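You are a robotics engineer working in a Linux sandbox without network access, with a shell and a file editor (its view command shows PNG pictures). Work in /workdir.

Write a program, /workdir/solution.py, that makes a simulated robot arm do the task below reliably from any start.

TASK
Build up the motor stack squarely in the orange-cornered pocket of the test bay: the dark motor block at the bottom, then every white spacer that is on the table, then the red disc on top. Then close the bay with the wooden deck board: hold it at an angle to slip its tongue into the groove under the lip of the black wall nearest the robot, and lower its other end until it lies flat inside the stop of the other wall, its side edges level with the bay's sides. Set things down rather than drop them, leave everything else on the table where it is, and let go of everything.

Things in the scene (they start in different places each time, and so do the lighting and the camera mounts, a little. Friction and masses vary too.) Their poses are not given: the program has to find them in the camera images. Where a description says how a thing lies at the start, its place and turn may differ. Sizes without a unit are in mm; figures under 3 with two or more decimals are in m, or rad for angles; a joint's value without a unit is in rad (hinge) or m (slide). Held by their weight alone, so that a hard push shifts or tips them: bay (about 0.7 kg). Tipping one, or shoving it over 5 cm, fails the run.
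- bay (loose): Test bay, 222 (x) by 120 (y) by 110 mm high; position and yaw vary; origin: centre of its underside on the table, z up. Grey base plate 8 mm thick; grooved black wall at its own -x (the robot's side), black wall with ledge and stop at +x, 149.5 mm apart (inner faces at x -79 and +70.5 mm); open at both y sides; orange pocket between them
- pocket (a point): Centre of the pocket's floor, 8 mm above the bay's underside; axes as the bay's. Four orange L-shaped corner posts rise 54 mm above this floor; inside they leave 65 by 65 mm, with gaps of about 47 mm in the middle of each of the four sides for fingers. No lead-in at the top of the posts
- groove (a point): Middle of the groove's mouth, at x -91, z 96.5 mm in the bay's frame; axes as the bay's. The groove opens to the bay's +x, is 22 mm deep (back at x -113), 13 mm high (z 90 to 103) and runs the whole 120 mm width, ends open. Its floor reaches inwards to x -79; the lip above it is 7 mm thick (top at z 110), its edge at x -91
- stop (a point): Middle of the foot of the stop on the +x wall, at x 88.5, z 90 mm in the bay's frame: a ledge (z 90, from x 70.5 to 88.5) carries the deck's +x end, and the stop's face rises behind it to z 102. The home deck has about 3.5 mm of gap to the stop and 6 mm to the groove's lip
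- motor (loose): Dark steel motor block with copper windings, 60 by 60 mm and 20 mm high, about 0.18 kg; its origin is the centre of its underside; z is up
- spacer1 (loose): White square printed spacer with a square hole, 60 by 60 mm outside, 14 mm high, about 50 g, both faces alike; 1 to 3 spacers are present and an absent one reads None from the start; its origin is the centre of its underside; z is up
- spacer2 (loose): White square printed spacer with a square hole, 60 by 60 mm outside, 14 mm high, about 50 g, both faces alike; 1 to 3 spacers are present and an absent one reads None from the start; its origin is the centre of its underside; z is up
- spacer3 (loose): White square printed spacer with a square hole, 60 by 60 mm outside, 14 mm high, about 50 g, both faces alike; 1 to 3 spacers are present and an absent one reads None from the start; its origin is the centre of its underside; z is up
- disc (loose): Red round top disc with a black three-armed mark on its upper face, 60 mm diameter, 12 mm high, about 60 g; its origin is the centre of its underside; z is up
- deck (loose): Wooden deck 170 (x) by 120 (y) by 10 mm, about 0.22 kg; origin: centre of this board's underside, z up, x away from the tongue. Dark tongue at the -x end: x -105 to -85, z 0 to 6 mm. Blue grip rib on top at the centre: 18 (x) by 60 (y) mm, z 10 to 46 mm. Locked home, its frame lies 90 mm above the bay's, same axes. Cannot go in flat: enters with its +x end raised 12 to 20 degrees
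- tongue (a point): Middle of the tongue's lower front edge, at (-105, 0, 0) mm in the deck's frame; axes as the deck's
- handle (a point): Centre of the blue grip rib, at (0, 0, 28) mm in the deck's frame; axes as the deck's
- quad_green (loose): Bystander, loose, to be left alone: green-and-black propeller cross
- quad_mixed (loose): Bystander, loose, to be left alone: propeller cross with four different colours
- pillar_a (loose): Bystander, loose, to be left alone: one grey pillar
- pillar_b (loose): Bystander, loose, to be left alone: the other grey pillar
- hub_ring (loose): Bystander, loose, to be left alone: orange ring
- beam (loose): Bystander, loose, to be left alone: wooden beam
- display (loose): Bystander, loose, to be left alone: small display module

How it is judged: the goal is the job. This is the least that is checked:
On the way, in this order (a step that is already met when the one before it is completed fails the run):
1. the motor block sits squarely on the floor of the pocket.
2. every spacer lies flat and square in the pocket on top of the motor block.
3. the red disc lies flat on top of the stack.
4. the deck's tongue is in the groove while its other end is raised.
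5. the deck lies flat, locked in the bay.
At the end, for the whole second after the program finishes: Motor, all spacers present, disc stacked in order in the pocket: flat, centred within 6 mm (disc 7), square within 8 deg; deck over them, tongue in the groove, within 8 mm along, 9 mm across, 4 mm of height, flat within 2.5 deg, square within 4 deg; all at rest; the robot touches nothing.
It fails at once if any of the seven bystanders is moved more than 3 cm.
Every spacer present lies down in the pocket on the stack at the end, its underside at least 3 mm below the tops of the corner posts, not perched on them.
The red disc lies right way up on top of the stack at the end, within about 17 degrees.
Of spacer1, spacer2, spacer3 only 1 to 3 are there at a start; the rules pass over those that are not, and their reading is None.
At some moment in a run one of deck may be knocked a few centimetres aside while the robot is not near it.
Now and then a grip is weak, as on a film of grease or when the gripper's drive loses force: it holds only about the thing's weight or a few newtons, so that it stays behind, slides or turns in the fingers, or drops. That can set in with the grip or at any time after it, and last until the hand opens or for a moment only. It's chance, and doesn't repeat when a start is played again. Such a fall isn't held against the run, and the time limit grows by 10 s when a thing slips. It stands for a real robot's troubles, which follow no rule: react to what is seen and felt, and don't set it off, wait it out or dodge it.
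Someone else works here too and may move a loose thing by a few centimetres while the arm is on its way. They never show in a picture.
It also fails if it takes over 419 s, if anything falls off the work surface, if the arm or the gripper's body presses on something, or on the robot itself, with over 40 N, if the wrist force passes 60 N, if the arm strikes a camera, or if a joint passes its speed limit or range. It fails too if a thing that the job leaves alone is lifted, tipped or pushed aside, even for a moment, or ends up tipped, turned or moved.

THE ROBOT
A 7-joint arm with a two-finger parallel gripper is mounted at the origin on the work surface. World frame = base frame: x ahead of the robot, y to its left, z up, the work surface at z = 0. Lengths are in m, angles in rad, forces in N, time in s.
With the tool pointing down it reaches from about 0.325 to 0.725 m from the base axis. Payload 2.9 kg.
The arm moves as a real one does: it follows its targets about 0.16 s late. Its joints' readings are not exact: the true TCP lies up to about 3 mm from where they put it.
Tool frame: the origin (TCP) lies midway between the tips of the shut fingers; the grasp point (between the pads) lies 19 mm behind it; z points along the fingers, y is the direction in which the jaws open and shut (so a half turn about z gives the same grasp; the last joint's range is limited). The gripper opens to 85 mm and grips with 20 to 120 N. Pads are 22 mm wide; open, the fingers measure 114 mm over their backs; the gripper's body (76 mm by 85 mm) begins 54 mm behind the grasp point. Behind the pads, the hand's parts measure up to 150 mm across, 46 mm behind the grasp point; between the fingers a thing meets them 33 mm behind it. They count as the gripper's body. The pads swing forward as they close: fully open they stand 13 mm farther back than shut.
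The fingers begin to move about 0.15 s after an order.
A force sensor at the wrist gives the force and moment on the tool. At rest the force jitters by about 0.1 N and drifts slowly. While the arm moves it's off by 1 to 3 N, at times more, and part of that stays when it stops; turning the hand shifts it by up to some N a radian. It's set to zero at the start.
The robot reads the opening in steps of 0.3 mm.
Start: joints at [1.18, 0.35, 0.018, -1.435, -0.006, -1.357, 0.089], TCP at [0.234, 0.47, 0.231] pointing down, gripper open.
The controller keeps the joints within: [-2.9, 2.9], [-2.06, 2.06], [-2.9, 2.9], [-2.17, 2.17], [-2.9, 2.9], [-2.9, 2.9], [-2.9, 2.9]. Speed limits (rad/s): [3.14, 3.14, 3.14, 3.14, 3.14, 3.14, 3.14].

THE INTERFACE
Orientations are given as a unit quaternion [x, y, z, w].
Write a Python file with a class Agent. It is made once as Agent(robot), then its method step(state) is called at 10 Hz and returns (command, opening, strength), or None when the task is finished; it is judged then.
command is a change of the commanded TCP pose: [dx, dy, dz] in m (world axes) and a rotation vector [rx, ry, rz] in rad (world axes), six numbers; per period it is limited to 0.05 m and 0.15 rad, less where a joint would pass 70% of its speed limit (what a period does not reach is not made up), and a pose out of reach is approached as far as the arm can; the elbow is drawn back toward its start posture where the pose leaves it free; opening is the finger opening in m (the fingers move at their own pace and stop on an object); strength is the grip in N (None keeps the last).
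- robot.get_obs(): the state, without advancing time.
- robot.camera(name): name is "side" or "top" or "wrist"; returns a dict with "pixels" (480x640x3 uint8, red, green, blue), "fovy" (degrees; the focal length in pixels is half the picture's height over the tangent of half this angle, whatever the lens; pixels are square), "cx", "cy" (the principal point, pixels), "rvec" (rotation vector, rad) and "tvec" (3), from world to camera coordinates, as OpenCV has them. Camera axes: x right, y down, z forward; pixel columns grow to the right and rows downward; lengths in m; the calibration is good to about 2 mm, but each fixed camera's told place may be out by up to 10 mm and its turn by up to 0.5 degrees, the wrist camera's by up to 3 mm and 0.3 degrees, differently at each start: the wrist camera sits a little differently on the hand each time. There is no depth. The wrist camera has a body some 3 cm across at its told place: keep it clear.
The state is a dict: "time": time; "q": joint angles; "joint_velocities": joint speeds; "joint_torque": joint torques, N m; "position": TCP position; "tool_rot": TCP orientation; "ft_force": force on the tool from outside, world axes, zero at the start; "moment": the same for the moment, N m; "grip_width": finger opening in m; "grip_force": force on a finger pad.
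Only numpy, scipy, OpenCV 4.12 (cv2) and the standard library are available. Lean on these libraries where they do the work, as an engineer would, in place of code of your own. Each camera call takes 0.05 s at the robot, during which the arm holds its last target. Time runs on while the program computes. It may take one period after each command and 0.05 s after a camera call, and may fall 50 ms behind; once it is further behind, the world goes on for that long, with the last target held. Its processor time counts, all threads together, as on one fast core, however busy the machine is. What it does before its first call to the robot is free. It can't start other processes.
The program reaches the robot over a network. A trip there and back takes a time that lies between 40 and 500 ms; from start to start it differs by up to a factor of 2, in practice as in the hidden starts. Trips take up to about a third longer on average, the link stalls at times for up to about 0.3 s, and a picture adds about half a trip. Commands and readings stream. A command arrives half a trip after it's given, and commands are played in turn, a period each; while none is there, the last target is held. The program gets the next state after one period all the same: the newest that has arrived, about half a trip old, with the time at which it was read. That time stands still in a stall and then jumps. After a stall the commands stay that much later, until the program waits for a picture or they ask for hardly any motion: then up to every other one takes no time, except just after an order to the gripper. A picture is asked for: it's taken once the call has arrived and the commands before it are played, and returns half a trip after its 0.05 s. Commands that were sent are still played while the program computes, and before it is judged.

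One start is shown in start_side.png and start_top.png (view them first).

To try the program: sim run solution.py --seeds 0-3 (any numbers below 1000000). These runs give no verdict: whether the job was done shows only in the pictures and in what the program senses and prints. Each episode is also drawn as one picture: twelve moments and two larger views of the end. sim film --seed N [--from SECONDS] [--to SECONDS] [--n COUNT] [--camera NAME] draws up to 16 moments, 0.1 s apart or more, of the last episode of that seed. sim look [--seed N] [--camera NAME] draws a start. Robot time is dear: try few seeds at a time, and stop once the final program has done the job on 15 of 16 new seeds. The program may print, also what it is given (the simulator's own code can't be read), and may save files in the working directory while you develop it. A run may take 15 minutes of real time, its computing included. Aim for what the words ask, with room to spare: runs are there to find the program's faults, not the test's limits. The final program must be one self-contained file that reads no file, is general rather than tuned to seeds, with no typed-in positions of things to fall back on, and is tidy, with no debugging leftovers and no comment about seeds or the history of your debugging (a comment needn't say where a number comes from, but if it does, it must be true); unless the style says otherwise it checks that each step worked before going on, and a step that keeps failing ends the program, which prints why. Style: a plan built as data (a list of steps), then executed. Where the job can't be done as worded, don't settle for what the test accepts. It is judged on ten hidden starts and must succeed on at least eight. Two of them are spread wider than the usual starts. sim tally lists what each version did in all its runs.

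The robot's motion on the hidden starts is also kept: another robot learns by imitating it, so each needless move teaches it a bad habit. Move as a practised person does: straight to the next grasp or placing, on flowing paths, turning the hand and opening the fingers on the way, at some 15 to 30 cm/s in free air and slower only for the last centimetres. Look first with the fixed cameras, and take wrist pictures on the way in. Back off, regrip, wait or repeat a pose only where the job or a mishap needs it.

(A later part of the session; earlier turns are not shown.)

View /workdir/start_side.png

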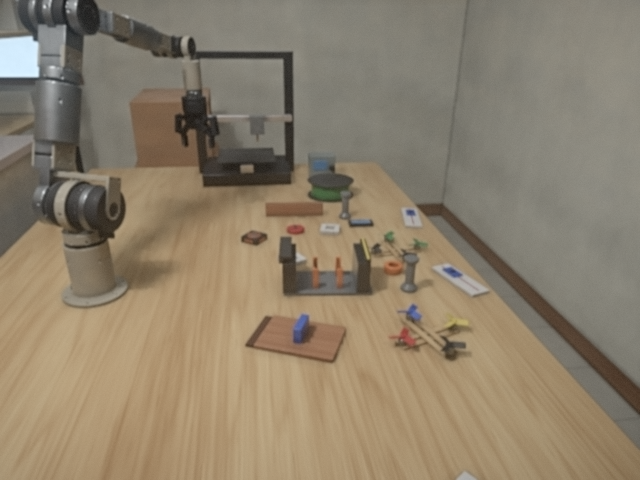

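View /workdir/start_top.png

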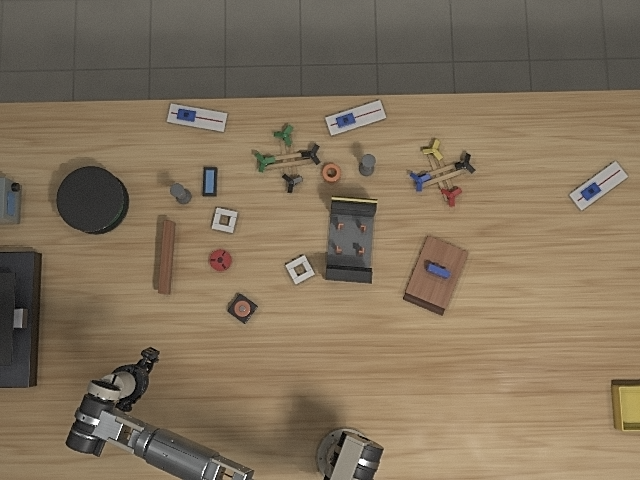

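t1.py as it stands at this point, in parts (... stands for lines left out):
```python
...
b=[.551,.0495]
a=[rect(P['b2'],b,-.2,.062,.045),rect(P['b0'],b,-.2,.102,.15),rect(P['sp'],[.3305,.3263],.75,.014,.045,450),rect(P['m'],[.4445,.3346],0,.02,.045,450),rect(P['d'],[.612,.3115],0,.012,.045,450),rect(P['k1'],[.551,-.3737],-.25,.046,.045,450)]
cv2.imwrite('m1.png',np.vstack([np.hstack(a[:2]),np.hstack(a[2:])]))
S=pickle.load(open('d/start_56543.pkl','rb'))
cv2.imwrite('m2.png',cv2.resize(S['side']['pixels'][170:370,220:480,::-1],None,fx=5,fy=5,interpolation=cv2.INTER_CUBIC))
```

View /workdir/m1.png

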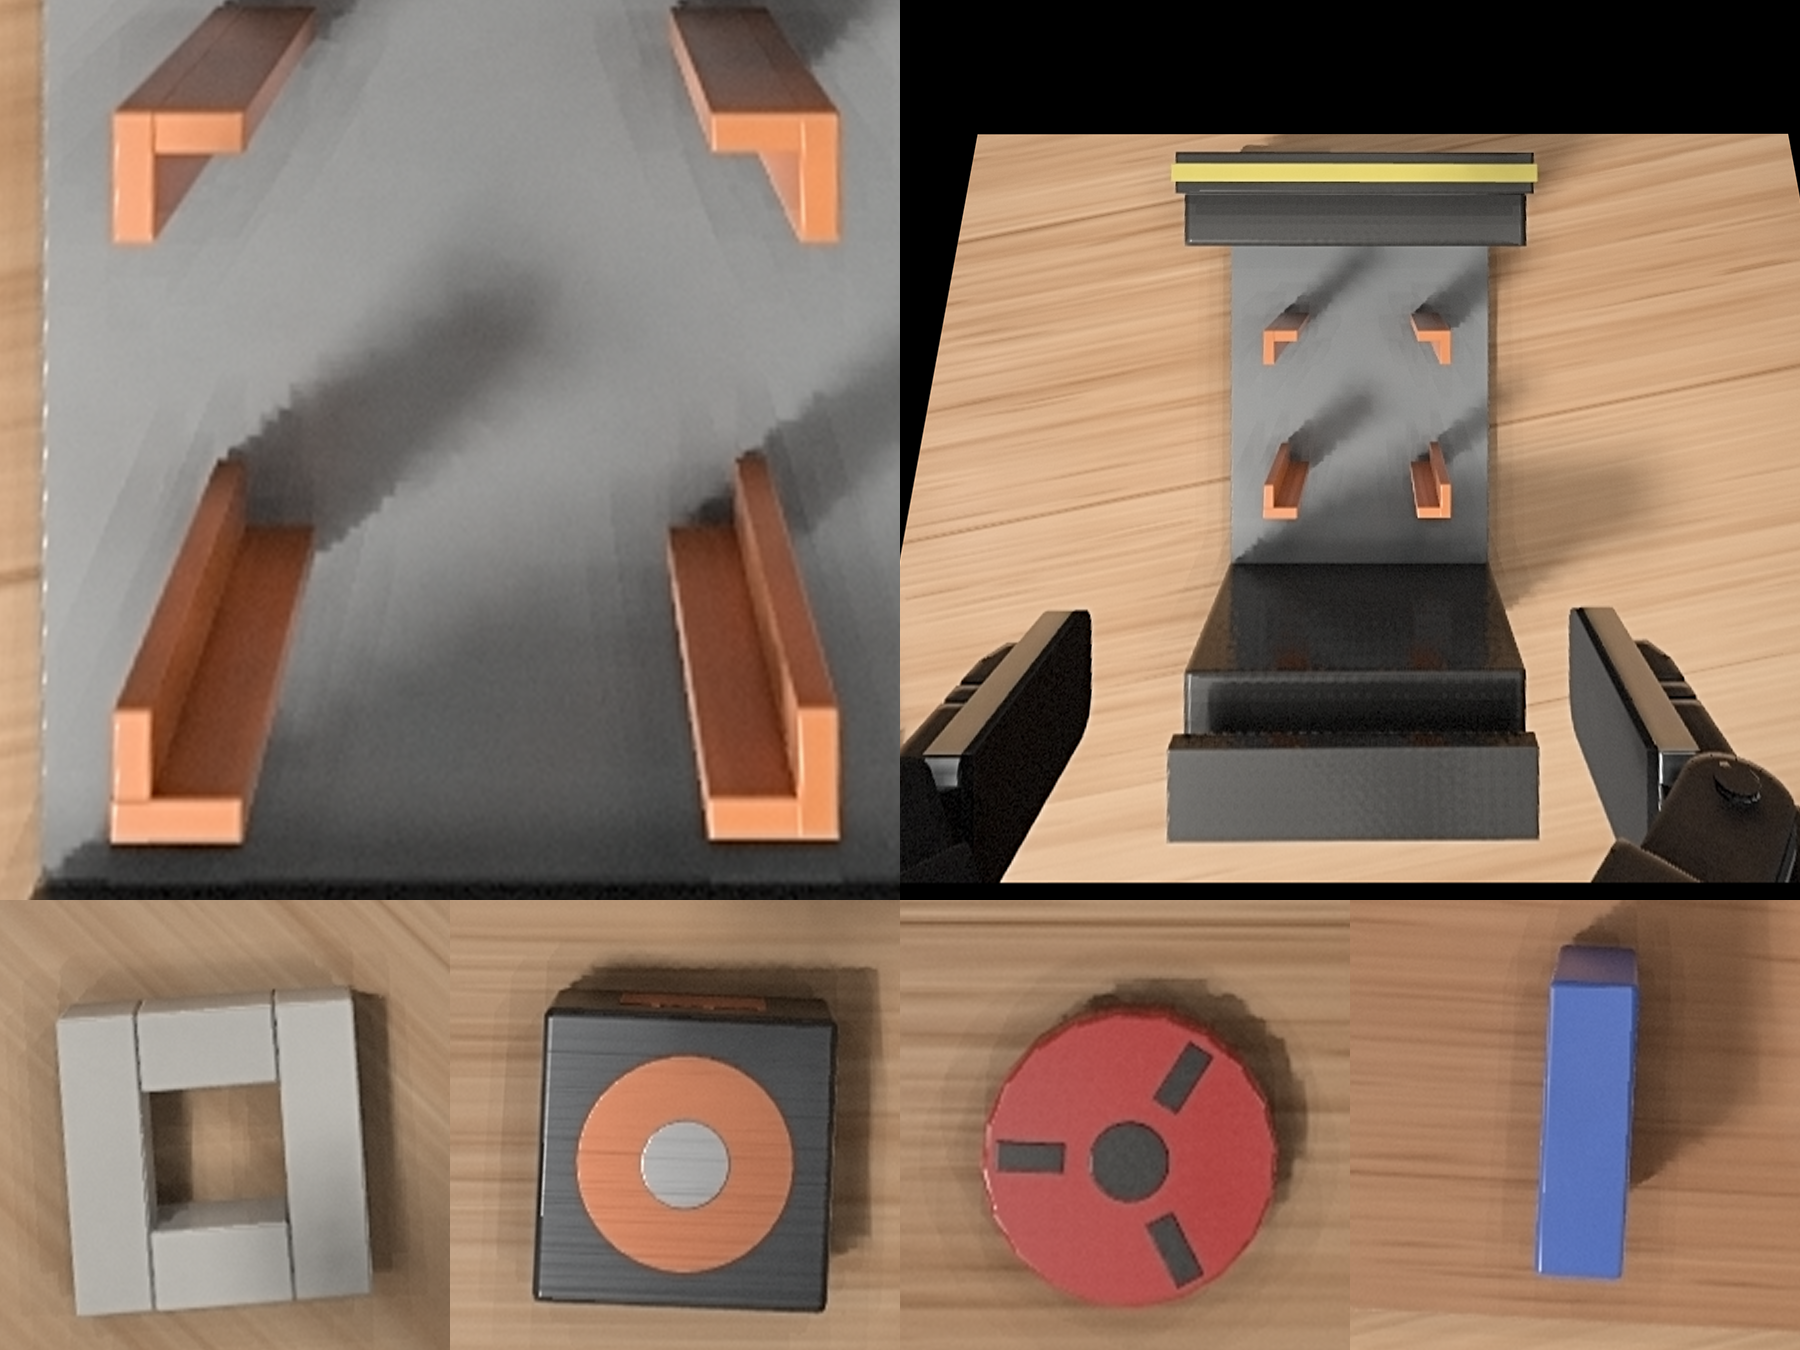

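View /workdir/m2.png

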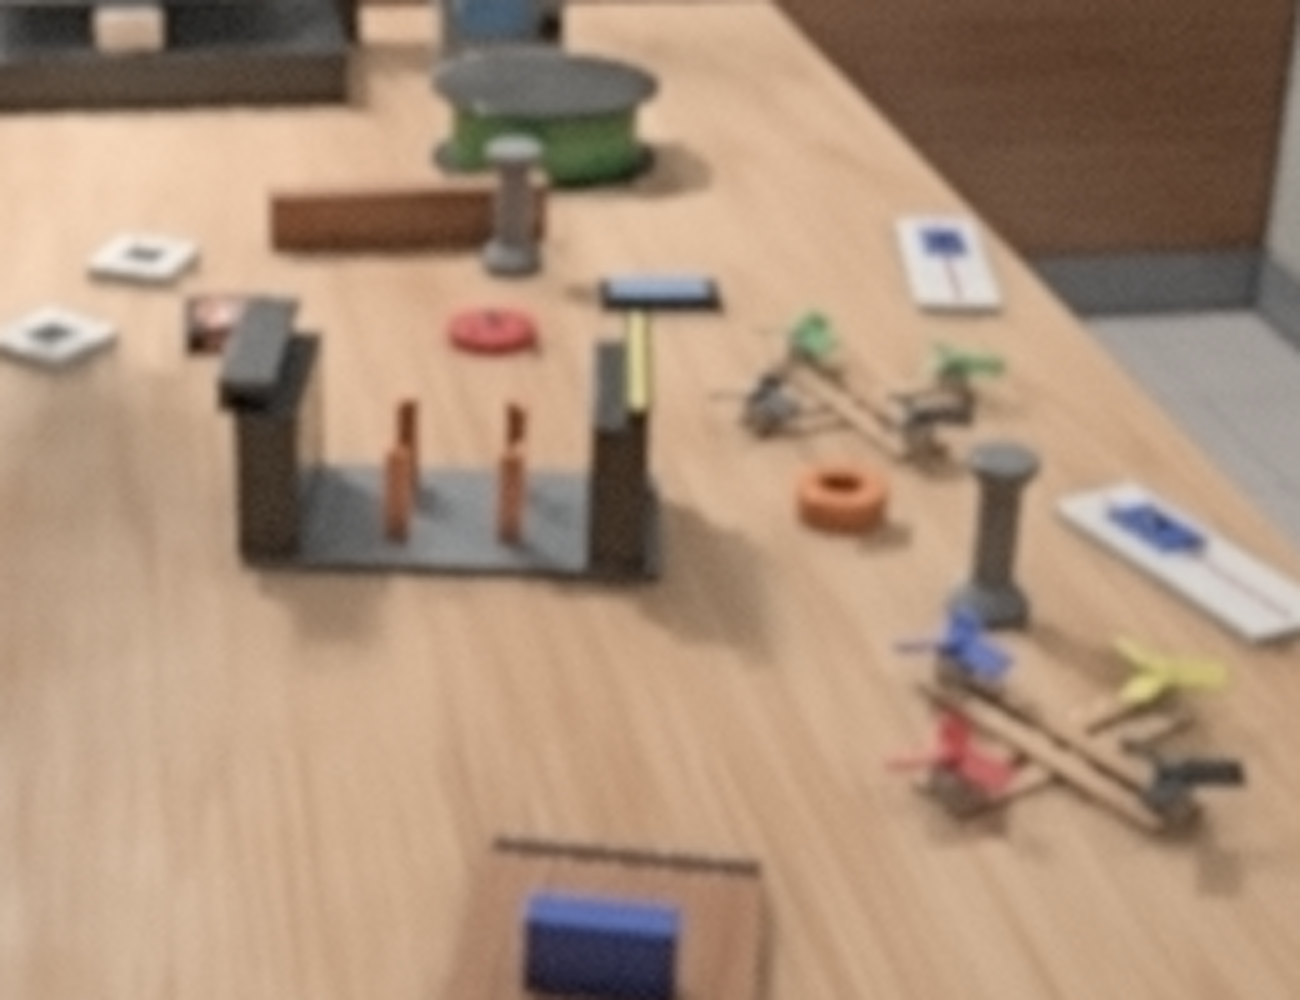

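```bash
cd /workdir; cat > vis.py <<'E'
"""Stack motor, spacers and disc in the bay's pocket, then close the bay with the deck.

Things are found roughly from the top camera, and exactly by fitting their solid
models to the edges in wrist pictures. Before a placing, one picture shows both the
held thing and the bay, so that the errors of the camera and of the joints cancel.
Poses are 4x4 matrices in metres; the solid models are written in millimetres.
"""
import itertools
from collections import namedtuple
from dataclasses import dataclass

import cv2
import numpy as np
from scipy.optimize import least_squares
from scipy.spatial import ConvexHull
from scipy.spatial.transform import Rotation

MM = 1e-3
DEG = np.pi / 180


# ---------------------------------------------------------------- poses

def pose(x=0.0, y=0.0, z=0.0, yaw=0.0, pitch=0.0, roll=0.0):
    out = np.eye(4)
    out[:3, :3] = Rotation.from_euler("ZYX", [yaw, pitch, roll]).as_matrix()
    out[:3, 3] = x, y, z
    return out


def coordinates(frame):
    """The six arguments of pose() that give this frame."""
    return np.r_[frame[:3, 3], Rotation.from_matrix(frame[:3, :3]).as_euler("ZYX")]


def apply(frame, points):
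    return points @ frame[:3, :3].T + frame[:3, 3]


def yaw_of(frame):
    return np.arctan2(frame[1, 0], frame[0, 0])


def tilt_of(frame):
    return np.arccos(np.clip(frame[2, 2], -1, 1))


def wrap(angle, period=2 * np.pi):
    return (angle + period / 2) % period - period / 2


def span(reach, step):
    count = int(round(reach / step))
    return np.arange(-count, count + 1) * step


inv = np.linalg.inv


# ---------------------------------------------------------------- solid models

COLOURS = {
    "table": (185, 150, 115), "white": (200, 198, 188), "steel": (72, 70, 68),
    "copper": (210, 125, 85), "silver": (175, 172, 168), "red": (190, 68, 68),
    "black": (58, 57, 55), "plate": (108, 108, 106), "orange": (185, 108, 68),
    "yellow": (200, 188, 95), "wood": (155, 108, 76), "tongue": (88, 63, 52),
    "blue": (78, 100, 175), "pad": (30, 29, 27), "unknown": (0, 0, 0),
}
MATERIALS = list(COLOURS)
TABLE, UNKNOWN = MATERIALS.index("table"), MATERIALS.index("unknown")


def features(rgb):
    """Log brightness (played down) and two log colour ratios: light only offsets them."""
    mix = np.float32([[0.13, 1, 0], [0.13, -1, 1], [0.13, 0, -1]])
    return np.log(np.float32(rgb) + 12) @ mix


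PALETTE = features(list(COLOURS.values()))


class Prism:
    """An upright convex prism of one material."""

    def __init__(self, material, outline, heights):
        self.material = MATERIALS.index(material)
        low, high = (np.c_[outline, np.full(len(outline), z)] * MM for z in heights)
        self.corners = np.r_[low, high]
        self.planes = np.unique(ConvexHull(self.corners).equations.round(7), axis=0)
        self.edges = list(zip(high, np.roll(high, 1, 0)))
        if heights[1] - heights[0] > 1:
            self.edges += zip(low, np.roll(low, 1, 0))
            if len(outline) == 4:
                self.edges += zip(low, high)

    def hit(self, origin, rays):
        """How far along each ray the prism begins; inf for a miss."""
        slope = self.planes[:, :3] @ rays.T + 1e-12
        reach = -(self.planes[:, :3] @ origin + self.planes[:, 3])[:, None] / slope
        enter = np.where(slope < 0, reach, -np.inf).max(0)
        leave = np.where(slope > 0, reach, np.inf).min(0)
        return np.where((enter < leave) & (enter > 0), enter, np.inf)


def box(material, xs, ys, zs):
    return Prism(material, [(xs[i], ys[j]) for i, j in ((0, 0), (1, 0), (1, 1), (0, 1))], zs)


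def cylinder(material, radius, zs):
    angles = np.arange(24) * 15 * DEG
    return Prism(material, radius * np.c_[np.cos(angles), np.sin(angles)], zs)


class Model:
    """Prisms, with points sampled along their edges; it looks alike every `period` of yaw."""

    def __init__(self, name, prisms, period=2 * np.pi, spacing=3 * MM):
        self.name, self.prisms, self.period = name, prisms, period
        points, tangents = [], []
        for start, end in (edge for prism in prisms for edge in prism.edges):
            length = np.linalg.norm(end - start)
            count = int(np.clip(round(length / spacing), 1, 24))
            points.append(start + np.outer((np.arange(count) + 0.5) / count, end - start))
            tangents.append(np.tile((end - start) / length, (count, 1)))
        self.points, self.tangents = np.vstack(points), np.vstack(tangents)
        self.height = round(self.points[:, 2].max(), 3)
        self.radius = np.hypot(*self.points[:, :2].T).max()


SIGNS = (-1, 1)
MOTOR = Model("motor", [
    box("steel", (-30, 30), (-30, 30), (0, 20)),
    cylinder("copper", 22, (20, 20.2)),
    cylinder("silver", 9, (20, 20.4))], period=np.pi / 2)
SPACER = Model("spacer", [
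    *(box("white", (-30, 30), (14 * s, 30 * s), (0, 14)) for s in SIGNS),
    *(box("white", (14 * s, 30 * s), (-14, 14), (0, 14)) for s in SIGNS)], period=np.pi / 2)
DISC = Model("disc", [
    cylinder("red", 30, (0, 12)),
    cylinder("black", 8, (12, 12.3))], period=15 * DEG)
DECK = Model("deck", [
    box("wood", (-85, 85), (-60, 60), (0, 10)),
    box("tongue", (-105, -85), (-60, 60), (0, 6)),
    box("blue", (-9, 9), (-30, 30), (10, 46))])
BAY = Model("bay", [
    box("plate", (-113, 101.5), (-60, 60), (0, 8)),
    box("black", (-113, -79), (-60, 60), (8, 90)),
    box("black", (-121, -113), (-60, 60), (90, 103)),
    box("black", (-121, -91), (-60, 60), (103, 110)),
    box("black", (70.5, 101.5), (-60, 60), (8, 90)),
    box("black", (88.5, 101.5), (-60, 60), (90, 102)),
    box("yellow", (92, 98), (-60.5, 60.5), (102, 102.8)),
    *(box("orange", (x * s, 36.5 * s), (y * t, 36.5 * t), (8, 62))
      for s in SIGNS for t in SIGNS for x, y in ((23.5, 32.5), (32.5, 23.5)))])
PILLAR = Model("pillar", [
    cylinder("plate", 22, (0, 12)),
    cylinder("plate", 18, (12, 100))], period=15 * DEG)
BEAM = Model("beam", [box("wood", (-100, 100), (-13, 13), (0, 45))], period=np.pi)


@dataclass(eq=False)
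class Body:
    model: Model
    pose: np.ndarray


def tip_setback(width):
    """How far the fingertips stand behind the TCP at this opening."""
    return np.interp(width, [0.02, 0.04, 0.06, 0.072, 0.085], [0, 0.0016, 0.0052, 0.0085, 0.013])


def pads_model(width):
    """The dark inner faces of the pads, in the tool frame."""
    half, tip = width / 2 / MM, -tip_setback(width) / MM
    return Model("pads", [box("pad", (-11, 11), (half * s, (half + 0.3) * s), (tip - 37, tip))
                          for s in SIGNS], spacing=1.5 * MM)


def fingers_model(width):
    """A generous hull of the fingers, in the tool frame: what it hides is ignored."""
    half, tip = width / 2 / MM, -tip_setback(width) / MM
    return Model("fingers", [
        box("unknown", (-x, x), ((half - inner) * s, (half + outer) * s), (-90, tip - back))
        for s in SIGNS
        for x, inner, outer, back in ((13, 1, 11, -2), (14, 1, 18, 12), (23, 8, 60, 33))],
        spacing=1.0)


def cast(bodies, origin, rays):
    """Material and distance of what each ray meets first."""
    material, depth = np.full(len(rays), TABLE), np.full(len(rays), np.inf)
    for body in bodies:
        local_origin, local_rays = apply(inv(body.pose), origin), rays @ body.pose[:3, :3]
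        for prism in body.model.prisms:
            reach = prism.hit(local_origin, local_rays)
            material[reach < depth] = prism.material
            depth = np.minimum(depth, reach)
    return material, depth


# ---------------------------------------------------------------- fitting models to pictures

Edges = namedtuple("Edges", "points normals contrasts")
Fit = namedtuple("Fit", "pose quality")


class View:
    """A picture, and the pose of the camera that took it."""

    def __init__(self, shot):
        self.rgb = np.float32(shot["pixels"])
        self.features = features(cv2.GaussianBlur(self.rgb, (0, 0), 0.7))
        self.size = np.array(self.rgb.shape[1::-1])
        self.focal = self.size[1] / 2 / np.tan(shot["fovy"] * DEG / 2)
        self.centre = np.array([shot["cx"], shot["cy"]])
        to_camera = pose(*np.ravel(shot["tvec"]))
        to_camera[:3, :3] = Rotation.from_rotvec(np.ravel(shot["rvec"])).as_matrix()
        self.pose = inv(to_camera)

    def project(self, points):
        local = apply(inv(self.pose), points)
        return self.focal * local[..., :2] / local[..., 2:] + self.centre

    def cast(self, bodies, pixels):
        rays = np.c_[(pixels - self.centre) / self.focal, np.ones(len(pixels))]
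        return cast(bodies, self.pose[:3, 3], rays @ self.pose[:3, :3].T)

    def edges(self, body, others):
        """The body's edge points that should show as a change of material."""
        world = apply(body.pose, body.model.points)
        pixels = self.project(world)
        index = np.flatnonzero(((pixels > 4) & (pixels < self.size - 5)).all(1))
        depth = apply(inv(self.pose), world[index])[:, 2]
        scene = [body, *others]
        index = index[self.cast(scene, pixels[index])[1] > depth - 0.5 * MM]
        world, pixels = world[index], pixels[index]
        along = self.project(world + MM * body.model.tangents[index] @ body.pose[:3, :3].T) - pixels
        length = np.linalg.norm(along, axis=1) + 1e-9
        normals = along[:, ::-1] * [1, -1] / length[:, None]
        ahead, behind = (self.cast(scene, pixels + s * 0.3 * normals)[0] for s in (1, -1))
        keep = (ahead != behind) & (ahead != UNKNOWN) & (behind != UNKNOWN)
        keep &= length > 0.2 * length.max(initial=0)
        return Edges(body.model.points[index[keep]], normals[keep],
                     PALETTE[ahead[keep]] - PALETTE[behind[keep]])

    def search(self, body, others, turns, shifts, hidden=None, tolerance=4):
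        """The best match among all turned poses of the body, each moved by all world shifts."""
        best, best_score = body.pose, -np.inf
        flat = self.features.reshape(-1, 3)
        if hidden is not None:
            flat = np.where(hidden.reshape(-1, 1), np.float32(0), flat)
        to_camera = inv(self.pose)
        moves = np.float32(shifts @ to_camera[:3, :3].T)[:, None]
        for turned in turns:
            edges = self.edges(Body(body.model, turned), others)
            if len(edges.points) < 20:
                continue
            pick = np.linspace(0, len(edges.points) - 1, 90).astype(int)
            points, normals, contrasts = (part[pick] for part in edges)
            local = np.float32(apply(to_camera @ turned, points)) + moves
            pixels = self.focal * local[..., :2] / local[..., 2:] + self.centre
            sides = [np.clip(pixels + s * tolerance * normals + 0.5, 0, self.size - 1).astype(int)
                     for s in (1, -1)]
            ahead, behind = (flat[side[..., 1] * self.size[0] + side[..., 0]] for side in sides)
            seen = ahead - behind
            agreement = 2 * np.einsum("snc,nc->sn", seen, contrasts) / (
                np.einsum("snc,snc->sn", seen, seen) + (contrasts ** 2).sum(1))
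            scores = (agreement * (ahead[..., 0] > 0) * (behind[..., 0] > 0)).mean(1)
            if scores.max() > best_score:
                best, best_score = pose(*shifts[scores.argmax()]) @ turned, scores.max()
        return best

    def silhouette(self, bodies):
        mask = np.zeros(self.rgb.shape[:2], np.uint8)
        for body in bodies:
            for prism in body.model.prisms:
                corners = np.int32(self.project(apply(body.pose, prism.corners)))
                cv2.fillConvexPoly(mask, cv2.convexHull(corners), 1)
        return mask > 0

    def snap(self, pixels, edges, reach):
        """Where along its normal each edge is seen, in pixels, and whether it is seen."""
        offsets = span(reach + 2.5, 0.5)
        grid = np.float32(pixels[:, None] + offsets[:, None] * edges.normals[:, None])
        feature, colour = (cv2.remap(image, grid, None, cv2.INTER_LINEAR, None, cv2.BORDER_REPLICATE)
                           for image in (self.features, self.rgb))
        expected = edges.contrasts / (edges.contrasts ** 2).sum(1, keepdims=True)
        response = np.einsum("nkc,nc->nk", feature[:, 7:-3] - feature[:, 3:-7], expected)
        peak = (response * (1 - 0.4 * (offsets[5:-5] / reach) ** 2)).argmax(1)
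        rows, window = np.arange(len(peak))[:, None], peak[:, None] + 5 + np.arange(-3, 4)
        weight = ((colour[rows, window + 1] - colour[rows, window - 1]) ** 2).sum(2) ** 2 + 1e-6
        return (weight * offsets[window]).sum(1) / weight.sum(1), response[rows[:, 0], peak] > 0.2

    def fit(self, body, others, freedom, reaches=(7, 4, 2)):
        """Refine a pose. `freedom` is the doubt in its six coordinates, in the body's frame.

        The quality is the share of the edge points that are seen where the result puts them.
        """
        freedom = np.asarray(freedom, float)
        basis = np.diag(freedom)[freedom > 0]
        change = np.zeros(len(basis))

        def placed(values):
            return body.pose @ pose(*(values @ basis))

        def residuals(values, points, targets, normals):
            gaps = self.project(apply(placed(values), points)) - targets
            return np.r_[(gaps * normals).sum(1), np.repeat(values / 4, 16)]

        for reach in reaches:
            edges = self.edges(Body(body.model, placed(change)), others)
            if len(edges.points) < 20:
                return Fit(body.pose, 0.0)
            pixels = self.project(apply(placed(change), edges.points))
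            offsets, seen = self.snap(pixels, edges, reach)
            targets = pixels + offsets[:, None] * edges.normals
            result = least_squares(residuals, change, loss="cauchy", f_scale=reach / 4, max_nfev=10,
                                   ftol=1e-3, args=(edges.points[seen], targets[seen], edges.normals[seen]))
            change = result.x
        return Fit(placed(change), (np.abs(result.fun[:seen.sum()]) < 1.3).sum() / len(seen))


def lattice(xs=(0,), ys=(0,), zs=(0,)):
    return np.array(list(itertools.product(xs, ys, zs)), float)


def turned(frame, angles, axis="yaw"):
    return [frame @ pose(**{axis: angle}) for angle in angles]


# ---------------------------------------------------------------- the table from above

CELL = 3 * MM
MAP_X, MAP_Y = np.arange(0.10, 0.92, CELL), np.arange(-0.78, 0.78, CELL)
MAP_POINTS = np.stack(np.meshgrid(MAP_X, MAP_Y, indexing="ij"), -1)


def table_map(view, height):
    """The picture's features laid out on a level plane."""
    points = np.dstack([MAP_POINTS, np.full(MAP_POINTS.shape[:2], height)])
    return cv2.remap(view.features, np.float32(view.project(points)), None, cv2.INTER_LINEAR,
                     None, cv2.BORDER_REPLICATE)


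class Finder:
    """Finds a model on the table by correlation with renderings of it from above."""

    def __init__(self, model):
        self.model = model
        self.stride = 2 if model.radius > 0.08 else 1
        self.yaws = np.arange(-model.period / 2, model.period / 2 - 1e-6,
                              (7.5 if self.stride > 1 else 15) * DEG)
        self.templates = [self.render(yaw) for yaw in self.yaws]

    def coarse(self, image):
        return cv2.GaussianBlur(image, (0, 0), 0.6 * self.stride)[::self.stride, ::self.stride]

    def render(self, yaw):
        body, eye = Body(self.model, pose(yaw=yaw)), np.array([0, 0, 50.0])
        extent = np.abs(apply(body.pose, self.model.points)).max(0)[:2] + 8 * MM
        step = CELL * self.stride
        xs, ys = (span(np.ceil(half / step) * step, CELL) for half in extent)
        material = cast([body], eye, lattice(xs, ys) - eye)[0]
        return self.coarse(PALETTE[material].reshape(len(xs), len(ys), 3))

    def candidates(self, view, count):
        """The best few places, as (pose, correlation)."""
        image = self.coarse(table_map(view, 0.6 * self.model.height))
        scores = np.zeros((len(self.yaws), *image.shape[:2]), np.float32)
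        for score, template in zip(scores, self.templates):
            rows, cols = np.array(template.shape[:2]) // 2
            score[rows:-rows, cols:-cols] = cv2.matchTemplate(image, template, cv2.TM_CCOEFF_NORMED)
        best, places = scores.max(0), MAP_POINTS[::self.stride, ::self.stride]
        for _ in range(count):
            row, col = np.unravel_index(best.argmax(), best.shape)
            yield pose(*places[row, col], yaw=self.yaws[scores[:, row, col].argmax()]), best[row, col]
            best[np.linalg.norm(places - places[row, col], axis=2) < 0.055] = 0
E
cat > t2.py <<'E'
from vis import *
import pickle,time
np.set_printoptions(precision=2,suppress=True,linewidth=200)
S=pickle.load(open('d/start_56543.pkl','rb'))
t=time.time();F={m:Finder(m) for m in (MOTOR,SPACER,DISC,DECK,BAY,PILLAR,BEAM)};print(time.time()-t)
cv2.setNumThreads(1)
for s in range(48):
    v=View({**S['top'],'pixels':cv2.imread(f'tops/{s}.png')[...,::-1]});o=f'{s:2d}';t=time.process_time()
    for m,f in F.items():
        o+=' |'+m.name[:3]
        for p,c in f.candidates(v,{SPACER:4,PILLAR:3}.get(m,2)):
            q=v.fit(Body(m,p),[],[.02,.02,0,.3,0,0],(3,2)).quality
            o+=f' {c*100:.0f}/{q*100:.0f}'
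    print(o,round(time.process_time()-t,2))
E
OMP_NUM_THREADS=1 python3 t2.py
cat > dbg.py <<'E'
import cv2,numpy as np
def draw(M,v,items,sc=1.5):
    im=cv2.resize(np.uint8(v.rgb[...,::-1]),None,fx=sc,fy=sc,interpolation=cv2.INTER_CUBIC)
    for b,o in items:
        e=v.edges(b,o)
        if len(e.points)==0: continue
        px=v.project(M.apply(b.pose,e.points)); off,seen=v.snap(px,e,2)
        for p,a,s in zip(px,off,seen): cv2.circle(im,tuple(np.int32(((p+.5)*sc-.5)*16)),20,(0,255,0) if s and abs(a)<1.3 else (255,0,255),-1,cv2.LINE_AA,4)
    return im
def mont(I,n,f):
    I=I+[0*I[0]]*(-len(I)%n); cv2.imwrite(f,np.vstack([np.hstack(I[k:k+n]) for k in range(0,len(I),n)]))
E
cat > t3.py <<'E'
from vis import *
import vis,pickle,time,dbg
np.set_printoptions(precision=2,suppress=True,linewidth=200)
L,P=pickle.load(open('d/p1.pkl','rb'));S=pickle.load(open('d/start_56543.pkl','rb'))
def tool(st):
    T=pose(*st['position']);T[:3,:3]=Rotation.from_quat(st['tool_rot']).as_matrix();return T
U=np.r_[[1e3]*3,[1/DEG]*3]
mount=inv(tool(S['st']))@View(S['wrist']).pose
def pads(v,w):
    T=v.pose@inv(mount);b=Body(pads_model(w),T)
    b.pose=v.search(b,[],[T],lattice(*[span(.004,.001)]*3)); f=v.fit(b,[],[.003]*3+[0]*3); return coordinates(inv(T)@f.pose)[:3]*1e3,f.quality,Body(b.model,f.pose)
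A=[];I=[]
for s in range(24):
    v=View({**S['wrist'],'pixels':cv2.imread(f'wr/{s}.png')[...,::-1]});a,q,b=pads(v,.0855);A.append(a);print(s,a,q)
print(np.mean(A,0),np.std(A,0));I.append(dbg.draw(vis,v,[(b,[])]))
for k,m,p in [('sp',SPACER,pose(.33,.326,0,.75)),('m',MOTOR,pose(.4445,.3346)),('d',DISC,pose(.612,.3115)),('k0',DECK,pose(.551,-.3737,0,-1.82)),('k1',DECK,pose(.551,-.3737,0,-1.82))]+[(f'b{i}',BAY,pose(.551,.0495,0,-.2)) for i in range(7)]:
    v=View(P[k]);T=v.pose@inv(mount);a,q,_=pads(v,.085)
    v.pose=T@pose(*-a/1e3)@mount
    o=[Body(fingers_model(.085),T)];t=time.process_time()
    b=Body(m,pose(.02,-.02)@p);b.pose=v.search(b,[],turned(b.pose,span(.2,.1)),lattice(span(.045,.003),span(.045,.003)),v.silhouette(o));t1=time.process_time()
    f=v.fit(b,o,[.01,.01,.005,.1,0,0]);print(k,a,round(q,2),coordinates(f.pose)*U,round(f.quality,2),round(t1-t,3),round(time.process_time()-t1,3))
    if k in('sp','m','d','k1','b1'):I.append(dbg.draw(vis,v,[(Body(m,f.pose),o)]))
for k,w in(('f60',.06),('f18',.018)):print(pads(View(P[k]),w)[:2])
dbg.mont(I,2,'m1.png')
E
OMP_NUM_THREADS=1 python3 t3.py
```

View /workdir/m1.png

```text
0.7277019023895264
 0 |mot 68/84 28/9 |spa 79/99 78/100 45/0 45/39 |dis 88/70 58/21 |dec 85/89 59/29 |bay 89/65 60/16 |pil 76/70 72/100 70/89 |bea 70/8 66/7 2.23
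 1 |mot 76/87 31/11 |spa 81/98 48/41 41/0 40/0 |dis 90/78 68/0 |dec 83/88 65/37 |bay 91/49 62/15 |pil 78/71 71/100 69/41 |bea 70/18 68/10 1.7
 2 |mot 67/85 30/2 |spa 83/100 77/100 44/38 43/0 |dis 85/64 57/20 |dec 85/91 65/40 |bay 90/63 62/7 |pil 76/70 70/98 67/31 |bea 78/30 68/9 2.08
 3 |mot 62/87 31/7 |spa 75/96 48/0 46/0 46/0 |dis 87/69 56/17 |dec 81/87 52/39 |bay 84/59 70/8 |pil 73/70 65/31 62/100 |bea 67/18 67/8 2.04
 4 |mot 73/76 29/2 |spa 87/98 84/100 44/0 43/0 |dis 90/69 59/2 |dec 86/86 63/36 |bay 85/60 67/4 |pil 76/73 73/39 71/100 |bea 64/41 63/5 2.1
 5 |mot 69/85 30/0 |spa 80/100 80/100 77/100 46/0 |dis 87/64 68/1 |dec 87/91 64/38 |bay 87/58 55/3 |pil 76/70 71/100 66/36 |bea 73/10 60/20 1.63
 6 |mot 68/68 32/1 |spa 82/100 46/0 42/0 40/0 |dis 91/77 56/0 |dec 86/71 52/20 |bay 86/62 58/5 |pil 74/100 72/66 70/100 |bea 75/15 71/99 1.92
 7 |mot 69/88 30/19 |spa 83/100 78/99 45/33 43/0 |dis 87/75 58/20 |dec 75/82 59/27 |bay 83/35 66/6 |pil 74/74 67/70 63/60 |bea 73/5 71/18 1.97
 8 |mot 69/74 30/8 |spa 83/100 82/99 80/100 42/0 |dis 89/70 57/0 |dec 75/86 63/31 |bay 85/60 59/5 |pil 76/67 72/95 68/100 |bea 71/12 70/14 1.91
 9 |mot 68/76 31/1 |spa 85/100 82/100 76/100 50/2 |dis 89/72 58/19 |dec 83/86 63/40 |bay 79/21 58/3 |pil 76/69 70/99 67/67 |bea 78/21 71/0 1.76
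10 |mot 69/63 29/1 |spa 85/92 85/96 83/98 42/41 |dis 89/53 65/0 |dec 87/76 71/35 |bay 87/55 60/13 |pil 77/69 71/100 68/32 |bea 72/18 68/11 1.8
11 |mot 71/80 30/2 |spa 85/100 84/99 84/100 50/0 |dis 88/70 63/0 |dec 85/95 59/30 |bay 83/61 66/3 |pil 77/72 70/100 69/73 |bea 65/11 64/22 1.81
12 |mot 71/85 30/2 |spa 81/100 79/100 78/100 43/0 |dis 88/66 55/25 |dec 75/85 66/22 |bay 86/50 63/4 |pil 67/57 67/44 65/100 |bea 81/21 70/12 2.05
13 |mot 74/80 31/8 |spa 88/100 84/99 82/93 44/0 |dis 89/55 65/0 |dec 84/80 55/21 |bay 89/63 66/3 |pil 74/70 71/98 66/49 |bea 77/15 67/6 2.03
14 |mot 70/88 32/15 |spa 82/100 81/100 76/100 44/0 |dis 90/77 59/5 |dec 76/73 62/25 |bay 82/45 63/19 |pil 74/64 65/69 63/46 |bea 68/15 66/14 2.18
15 |mot 70/66 33/7 |spa 84/100 83/100 81/99 46/0 |dis 91/66 67/0 |dec 79/80 66/16 |bay 81/33 67/15 |pil 73/51 65/26 62/63 |bea 82/14 79/6 2.08
16 |mot 68/80 30/7 |spa 84/100 83/100 43/0 40/0 |dis 90/76 68/2 |dec 81/85 66/27 |bay 85/62 65/4 |pil 73/72 71/33 67/38 |bea 73/23 66/82 2.0
17 |mot 68/64 33/5 |spa 86/100 81/100 79/100 46/46 |dis 91/74 73/0 |dec 79/79 67/21 |bay 84/55 60/3 |pil 74/62 73/100 67/66 |bea 69/9 68/20 2.19
18 |mot 74/87 29/4 |spa 82/100 81/99 80/99 44/0 |dis 89/56 65/2 |dec 80/89 54/33 |bay 82/62 65/10 |pil 76/58 68/36 67/99 |bea 69/10 68/21 2.24
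19 |mot 73/68 30/6 |spa 84/100 45/0 44/1 43/0 |dis 89/51 68/0 |dec 78/73 59/16 |bay 90/59 62/16 |pil 73/73 71/99 69/32 |bea 75/19 68/19 2.1
20 |mot 73/82 29/8 |spa 83/100 81/99 45/0 44/0 |dis 90/72 59/0 |dec 77/86 61/30 |bay 76/52 59/5 |pil 72/99 71/99 68/36 |bea 74/0 73/5 2.17
21 |mot 66/73 32/6 |spa 85/100 83/100 78/97 42/39 |dis 88/58 58/14 |dec 85/88 61/3 |bay 82/59 65/18 |pil 76/71 66/71 65/32 |bea 76/17 69/52 2.04
22 |mot 72/92 31/5 |spa 78/100 71/100 45/33 42/0 |dis 90/79 57/23 |dec 84/91 61/17 |bay 78/66 63/8 |pil 75/70 67/35 60/38 |bea 68/3 67/1 2.14
23 |mot 70/90 33/15 |spa 80/100 76/100 76/99 47/0 |dis 89/81 58/22 |dec 78/78 56/29 |bay 82/60 63/23 |pil 77/67 66/66 60/96 |bea 77/22 72/10 2.01
24 |mot 64/67 31/12 |spa 81/100 44/38 39/0 39/37 |dis 89/71 58/2 |dec 85/81 55/17 |bay 85/57 66/5 |pil 74/73 72/99 68/81 |bea 69/28 68/8 2.33
25 |mot 70/59 32/8 |spa 80/100 43/0 42/41 41/0 |dis 90/73 61/0 |dec 78/73 62/25 |bay 79/36 63/14 |pil 71/58 65/28 63/58 |bea 69/13 68/2 2.44
26 |mot 73/78 29/3 |spa 88/100 86/100 83/100 44/38 |dis 90/72 58/21 |dec 83/89 63/35 |bay 84/64 66/4 |pil 73/75 70/100 69/94 |bea 73/17 70/5 2.44
27 |mot 70/90 29/20 |spa 79/100 76/100 76/97 43/0 |dis 89/69 59/20 |dec 84/87 54/25 |bay 84/50 65/4 |pil 75/68 65/51 61/30 |bea 68/20 66/12 2.45
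28 |mot 66/84 29/17 |spa 79/99 73/98 72/100 43/43 |dis 88/69 57/15 |dec 81/70 62/24 |bay 81/47 61/3 |pil 75/37 73/61 65/63 |bea 68/11 68/32 2.46
29 |mot 65/88 29/10 |spa 79/100 77/100 44/0 42/44 |dis 88/77 58/23 |dec 87/75 58/24 |bay 85/63 59/8 |pil 73/66 67/34 67/100 |bea 70/65 67/16 2.46
30 |mot 67/74 29/9 |spa 84/100 82/100 43/0 42/41 |dis 90/60 58/0 |dec 74/84 67/18 |bay 83/57 60/4 |pil 70/49 67/51 63/100 |bea 65/7 58/81 2.45
31 |mot 70/83 29/13 |spa 86/100 85/100 84/100 44/40 |dis 90/77 70/7 |dec 80/84 61/27 |bay 79/52 61/4 |pil 77/74 73/36 68/100 |bea 81/18 74/14 2.45
32 |mot 63/89 29/4 |spa 77/100 43/0 41/31 40/42 |dis 89/73 59/0 |dec 88/85 54/32 |bay 87/61 56/7 |pil 76/58 67/94 67/58 |bea 73/16 72/70 2.44
33 |mot 73/81 28/6 |spa 87/100 83/100 83/100 44/49 |dis 90/70 62/9 |dec 87/72 52/31 |bay 88/64 62/4 |pil 75/100 74/70 67/47 |bea 77/83 71/23 2.48
34 |mot 70/59 32/8 |spa 84/94 83/100 82/100 44/37 |dis 89/68 61/0 |dec 76/78 53/17 |bay 79/30 60/11 |pil 73/61 66/55 60/90 |bea 73/7 68/34 1.97
35 |mot 75/60 30/1 |spa 85/100 83/99 82/100 45/35 |dis 90/63 73/0 |dec 84/87 66/18 |bay 79/47 62/3 |pil 75/62 65/99 65/79 |bea 79/9 70/7 1.74
36 |mot 75/76 32/7 |spa 80/100 42/38 41/0 41/0 |dis 88/70 57/9 |dec 82/68 65/26 |bay 82/43 64/18 |pil 73/70 66/70 65/100 |bea 78/19 74/94 1.55
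37 |mot 67/82 31/7 |spa 81/100 80/100 77/100 47/41 |dis 90/74 60/25 |dec 85/84 53/32 |bay 89/60 62/4 |pil 76/70 68/66 66/100 |bea 74/49 68/0 1.87
38 |mot 68/75 32/0 |spa 80/100 43/39 42/1 41/0 |dis 88/55 56/13 |dec 82/80 67/32 |bay 80/40 63/3 |pil 74/58 67/35 66/96 |bea 71/9 69/32 2.2
39 |mot 75/84 33/17 |spa 80/99 80/100 43/0 41/39 |dis 90/75 64/8 |dec 78/68 54/22 |bay 81/43 62/16 |pil 73/45 65/34 62/49 |bea 67/10 66/17 1.97
40 |mot 68/71 30/9 |spa 84/100 81/99 75/95 45/28 |dis 89/51 69/0 |dec 83/85 61/27 |bay 89/63 61/4 |pil 73/64 71/100 67/96 |bea 68/18 67/0 2.05
41 |mot 71/84 32/7 |spa 84/100 46/27 41/0 41/0 |dis 89/76 59/0 |dec 84/81 57/24 |bay 85/36 69/14 |pil 66/49 65/64 62/50 |bea 79/24 68/90 2.09
42 |mot 70/66 32/8 |spa 84/100 83/100 83/100 45/34 |dis 88/65 62/0 |dec 78/81 49/3 |bay 79/32 64/9 |pil 71/73 62/31 61/77 |bea 68/8 65/4 1.99
43 |mot 68/92 29/9 |spa 87/100 84/100 43/0 41/0 |dis 90/76 59/18 |dec 88/80 60/28 |bay 89/59 60/6 |pil 77/70 75/97 69/44 |bea 71/94 69/30 2.13
44 |mot 68/85 32/1 |spa 72/98 45/39 40/0 40/0 |dis 89/75 56/13 |dec 83/87 57/22 |bay 85/55 64/20 |pil 75/67 68/28 68/100 |bea 70/11 69/21 2.12
45 |mot 68/85 30/10 |spa 82/97 78/100 77/100 46/0 |dis 90/77 76/4 |dec 81/88 54/26 |bay 86/53 60/3 |pil 77/70 69/100 67/44 |bea 81/16 67/18 1.99
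46 |mot 63/77 31/8 |spa 84/100 84/100 82/100 45/36 |dis 90/77 67/0 |dec 77/82 68/36 |bay 85/53 61/6 |pil 75/70 71/97 69/44 |bea 75/27 71/11 2.18
47 |mot 70/86 32/2 |spa 80/100 78/98 44/41 43/0 |dis 89/77 63/1 |dec 74/57 54/21 |bay 87/59 63/8 |pil 75/69 68/28 61/65 |bea 69/50 68/1 2.18
0 [-0.39  2.02 -3.72] 0.5217391304347826
1 [ 0.91 -1.48 -1.65] 0.3835616438356164
2 [-1.73  0.54 -0.04] 0.4788732394366197
3 [ 0.45  0.17 -1.61] 0.5704225352112676
4 [2.59 0.49 1.37] 0.37341772151898733
5 [ 3.51  1.4  -0.08] 0.36363636363636365
6 [ 2.06  1.27 -2.89] 0.4652777777777778
7 [ 1.24 -1.07 -2.85] 0.5352112676056338
8 [ 1.48 -0.74 -1.  ] 0.4794520547945205
9 [ 1.99  1.64 -1.63] 0.3972602739726027
10 [ 0.28 -1.33  0.12] 0.4041095890410959
11 [-0.22  1.11  0.55] 0.4794520547945205
12 [ 3.14  0.19 -2.65] 0.44594594594594594
13 [ 1.97  1.8  -1.63] 0.4794520547945205
14 [ 0.48  0.83 -0.92] 0.3904109589041096
15 [ 2.71 -2.25 -2.84] 0.3904109589041096
16 [ 0.61 -0.25 -1.94] 0.4154929577464789
17 [ 3.37  0.15 -3.09] 0.38095238095238093
18 [ 0.56  0.73 -2.57] 0.4785714285714286
19 [ 1.42 -1.18 -0.56] 0.4594594594594595
20 [ 2.33  0.55 -2.05] 0.4246575342465753
21 [ 1.37  0.21 -1.06] 0.5616438356164384
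22 [-0.94  0.52  0.6 ] 0.5547945205479452
23 [ 1.52  0.52 -2.83] 0.4788732394366197
[ 1.28  0.24 -1.46] [1.32 1.09 1.34]
sp [-0.15  1.84 -3.2 ] 0.57 [322.78 324.66  -4.7   47.18   0.     0.  ] 0.74 0.087 0.021
m [ 0.65  1.45 -2.26] 0.4 [434.37 334.18  -6.84  -2.58   0.     0.  ] 0.81 0.066 0.017
d [ 0.67  1.44 -2.23] 0.42 [601.36 312.3   -9.6   14.1    0.     0.  ] 0.86 0.079 0.017
k0 [ 0.67  1.45 -2.27] 0.4 [ 549.65 -373.25   -2.56 -107.55    0.      0.  ] 0.79 0.08 0.017
k1 [ 0.67  1.46 -2.37] 0.42 [ 549.17 -374.09   -2.83 -107.75    0.      0.  ] 0.7 0.093 0.019
b0 [ 0.67  1.44 -2.26] 0.39 [547.89  50.46  -1.98 -11.46   0.     0.  ] 0.73 0.093 0.033
b1 [ 0.66  1.44 -2.37] 0.41 [547.68  49.55  -1.48 -11.64   0.     0.  ] 0.76 0.115 0.045
b2 [ 0.67  1.47 -2.42] 0.41 [547.33  49.15  -2.78 -11.57   0.     0.  ] 0.72 0.145 0.028
b3 [ 0.66  1.46 -2.39] 0.41 [546.33  50.07  -3.72 -11.33   0.     0.  ] 0.75 0.109 0.043
b4 [0.53 1.54 0.03] 0.36 [547.97  48.87   1.35 -11.47   0.     0.  ] 0.7 0.144 0.05
b5 [-1.31  1.39 -2.1 ] 0.51 [547.84  49.71  -0.49 -11.6    0.     0.  ] 0.59 0.16 0.042
b6 [-1.08  1.25 -1.64] 0.54 [549.    49.73  -0.83 -11.38   0.     0.  ] 0.7 0.136 0.045
(array([ 1.35,  1.48, -2.8 ]), np.float64(0.34375))
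(array([  6.55,   2.15, -10.17]), np.float64(0.3668639053254438))
```

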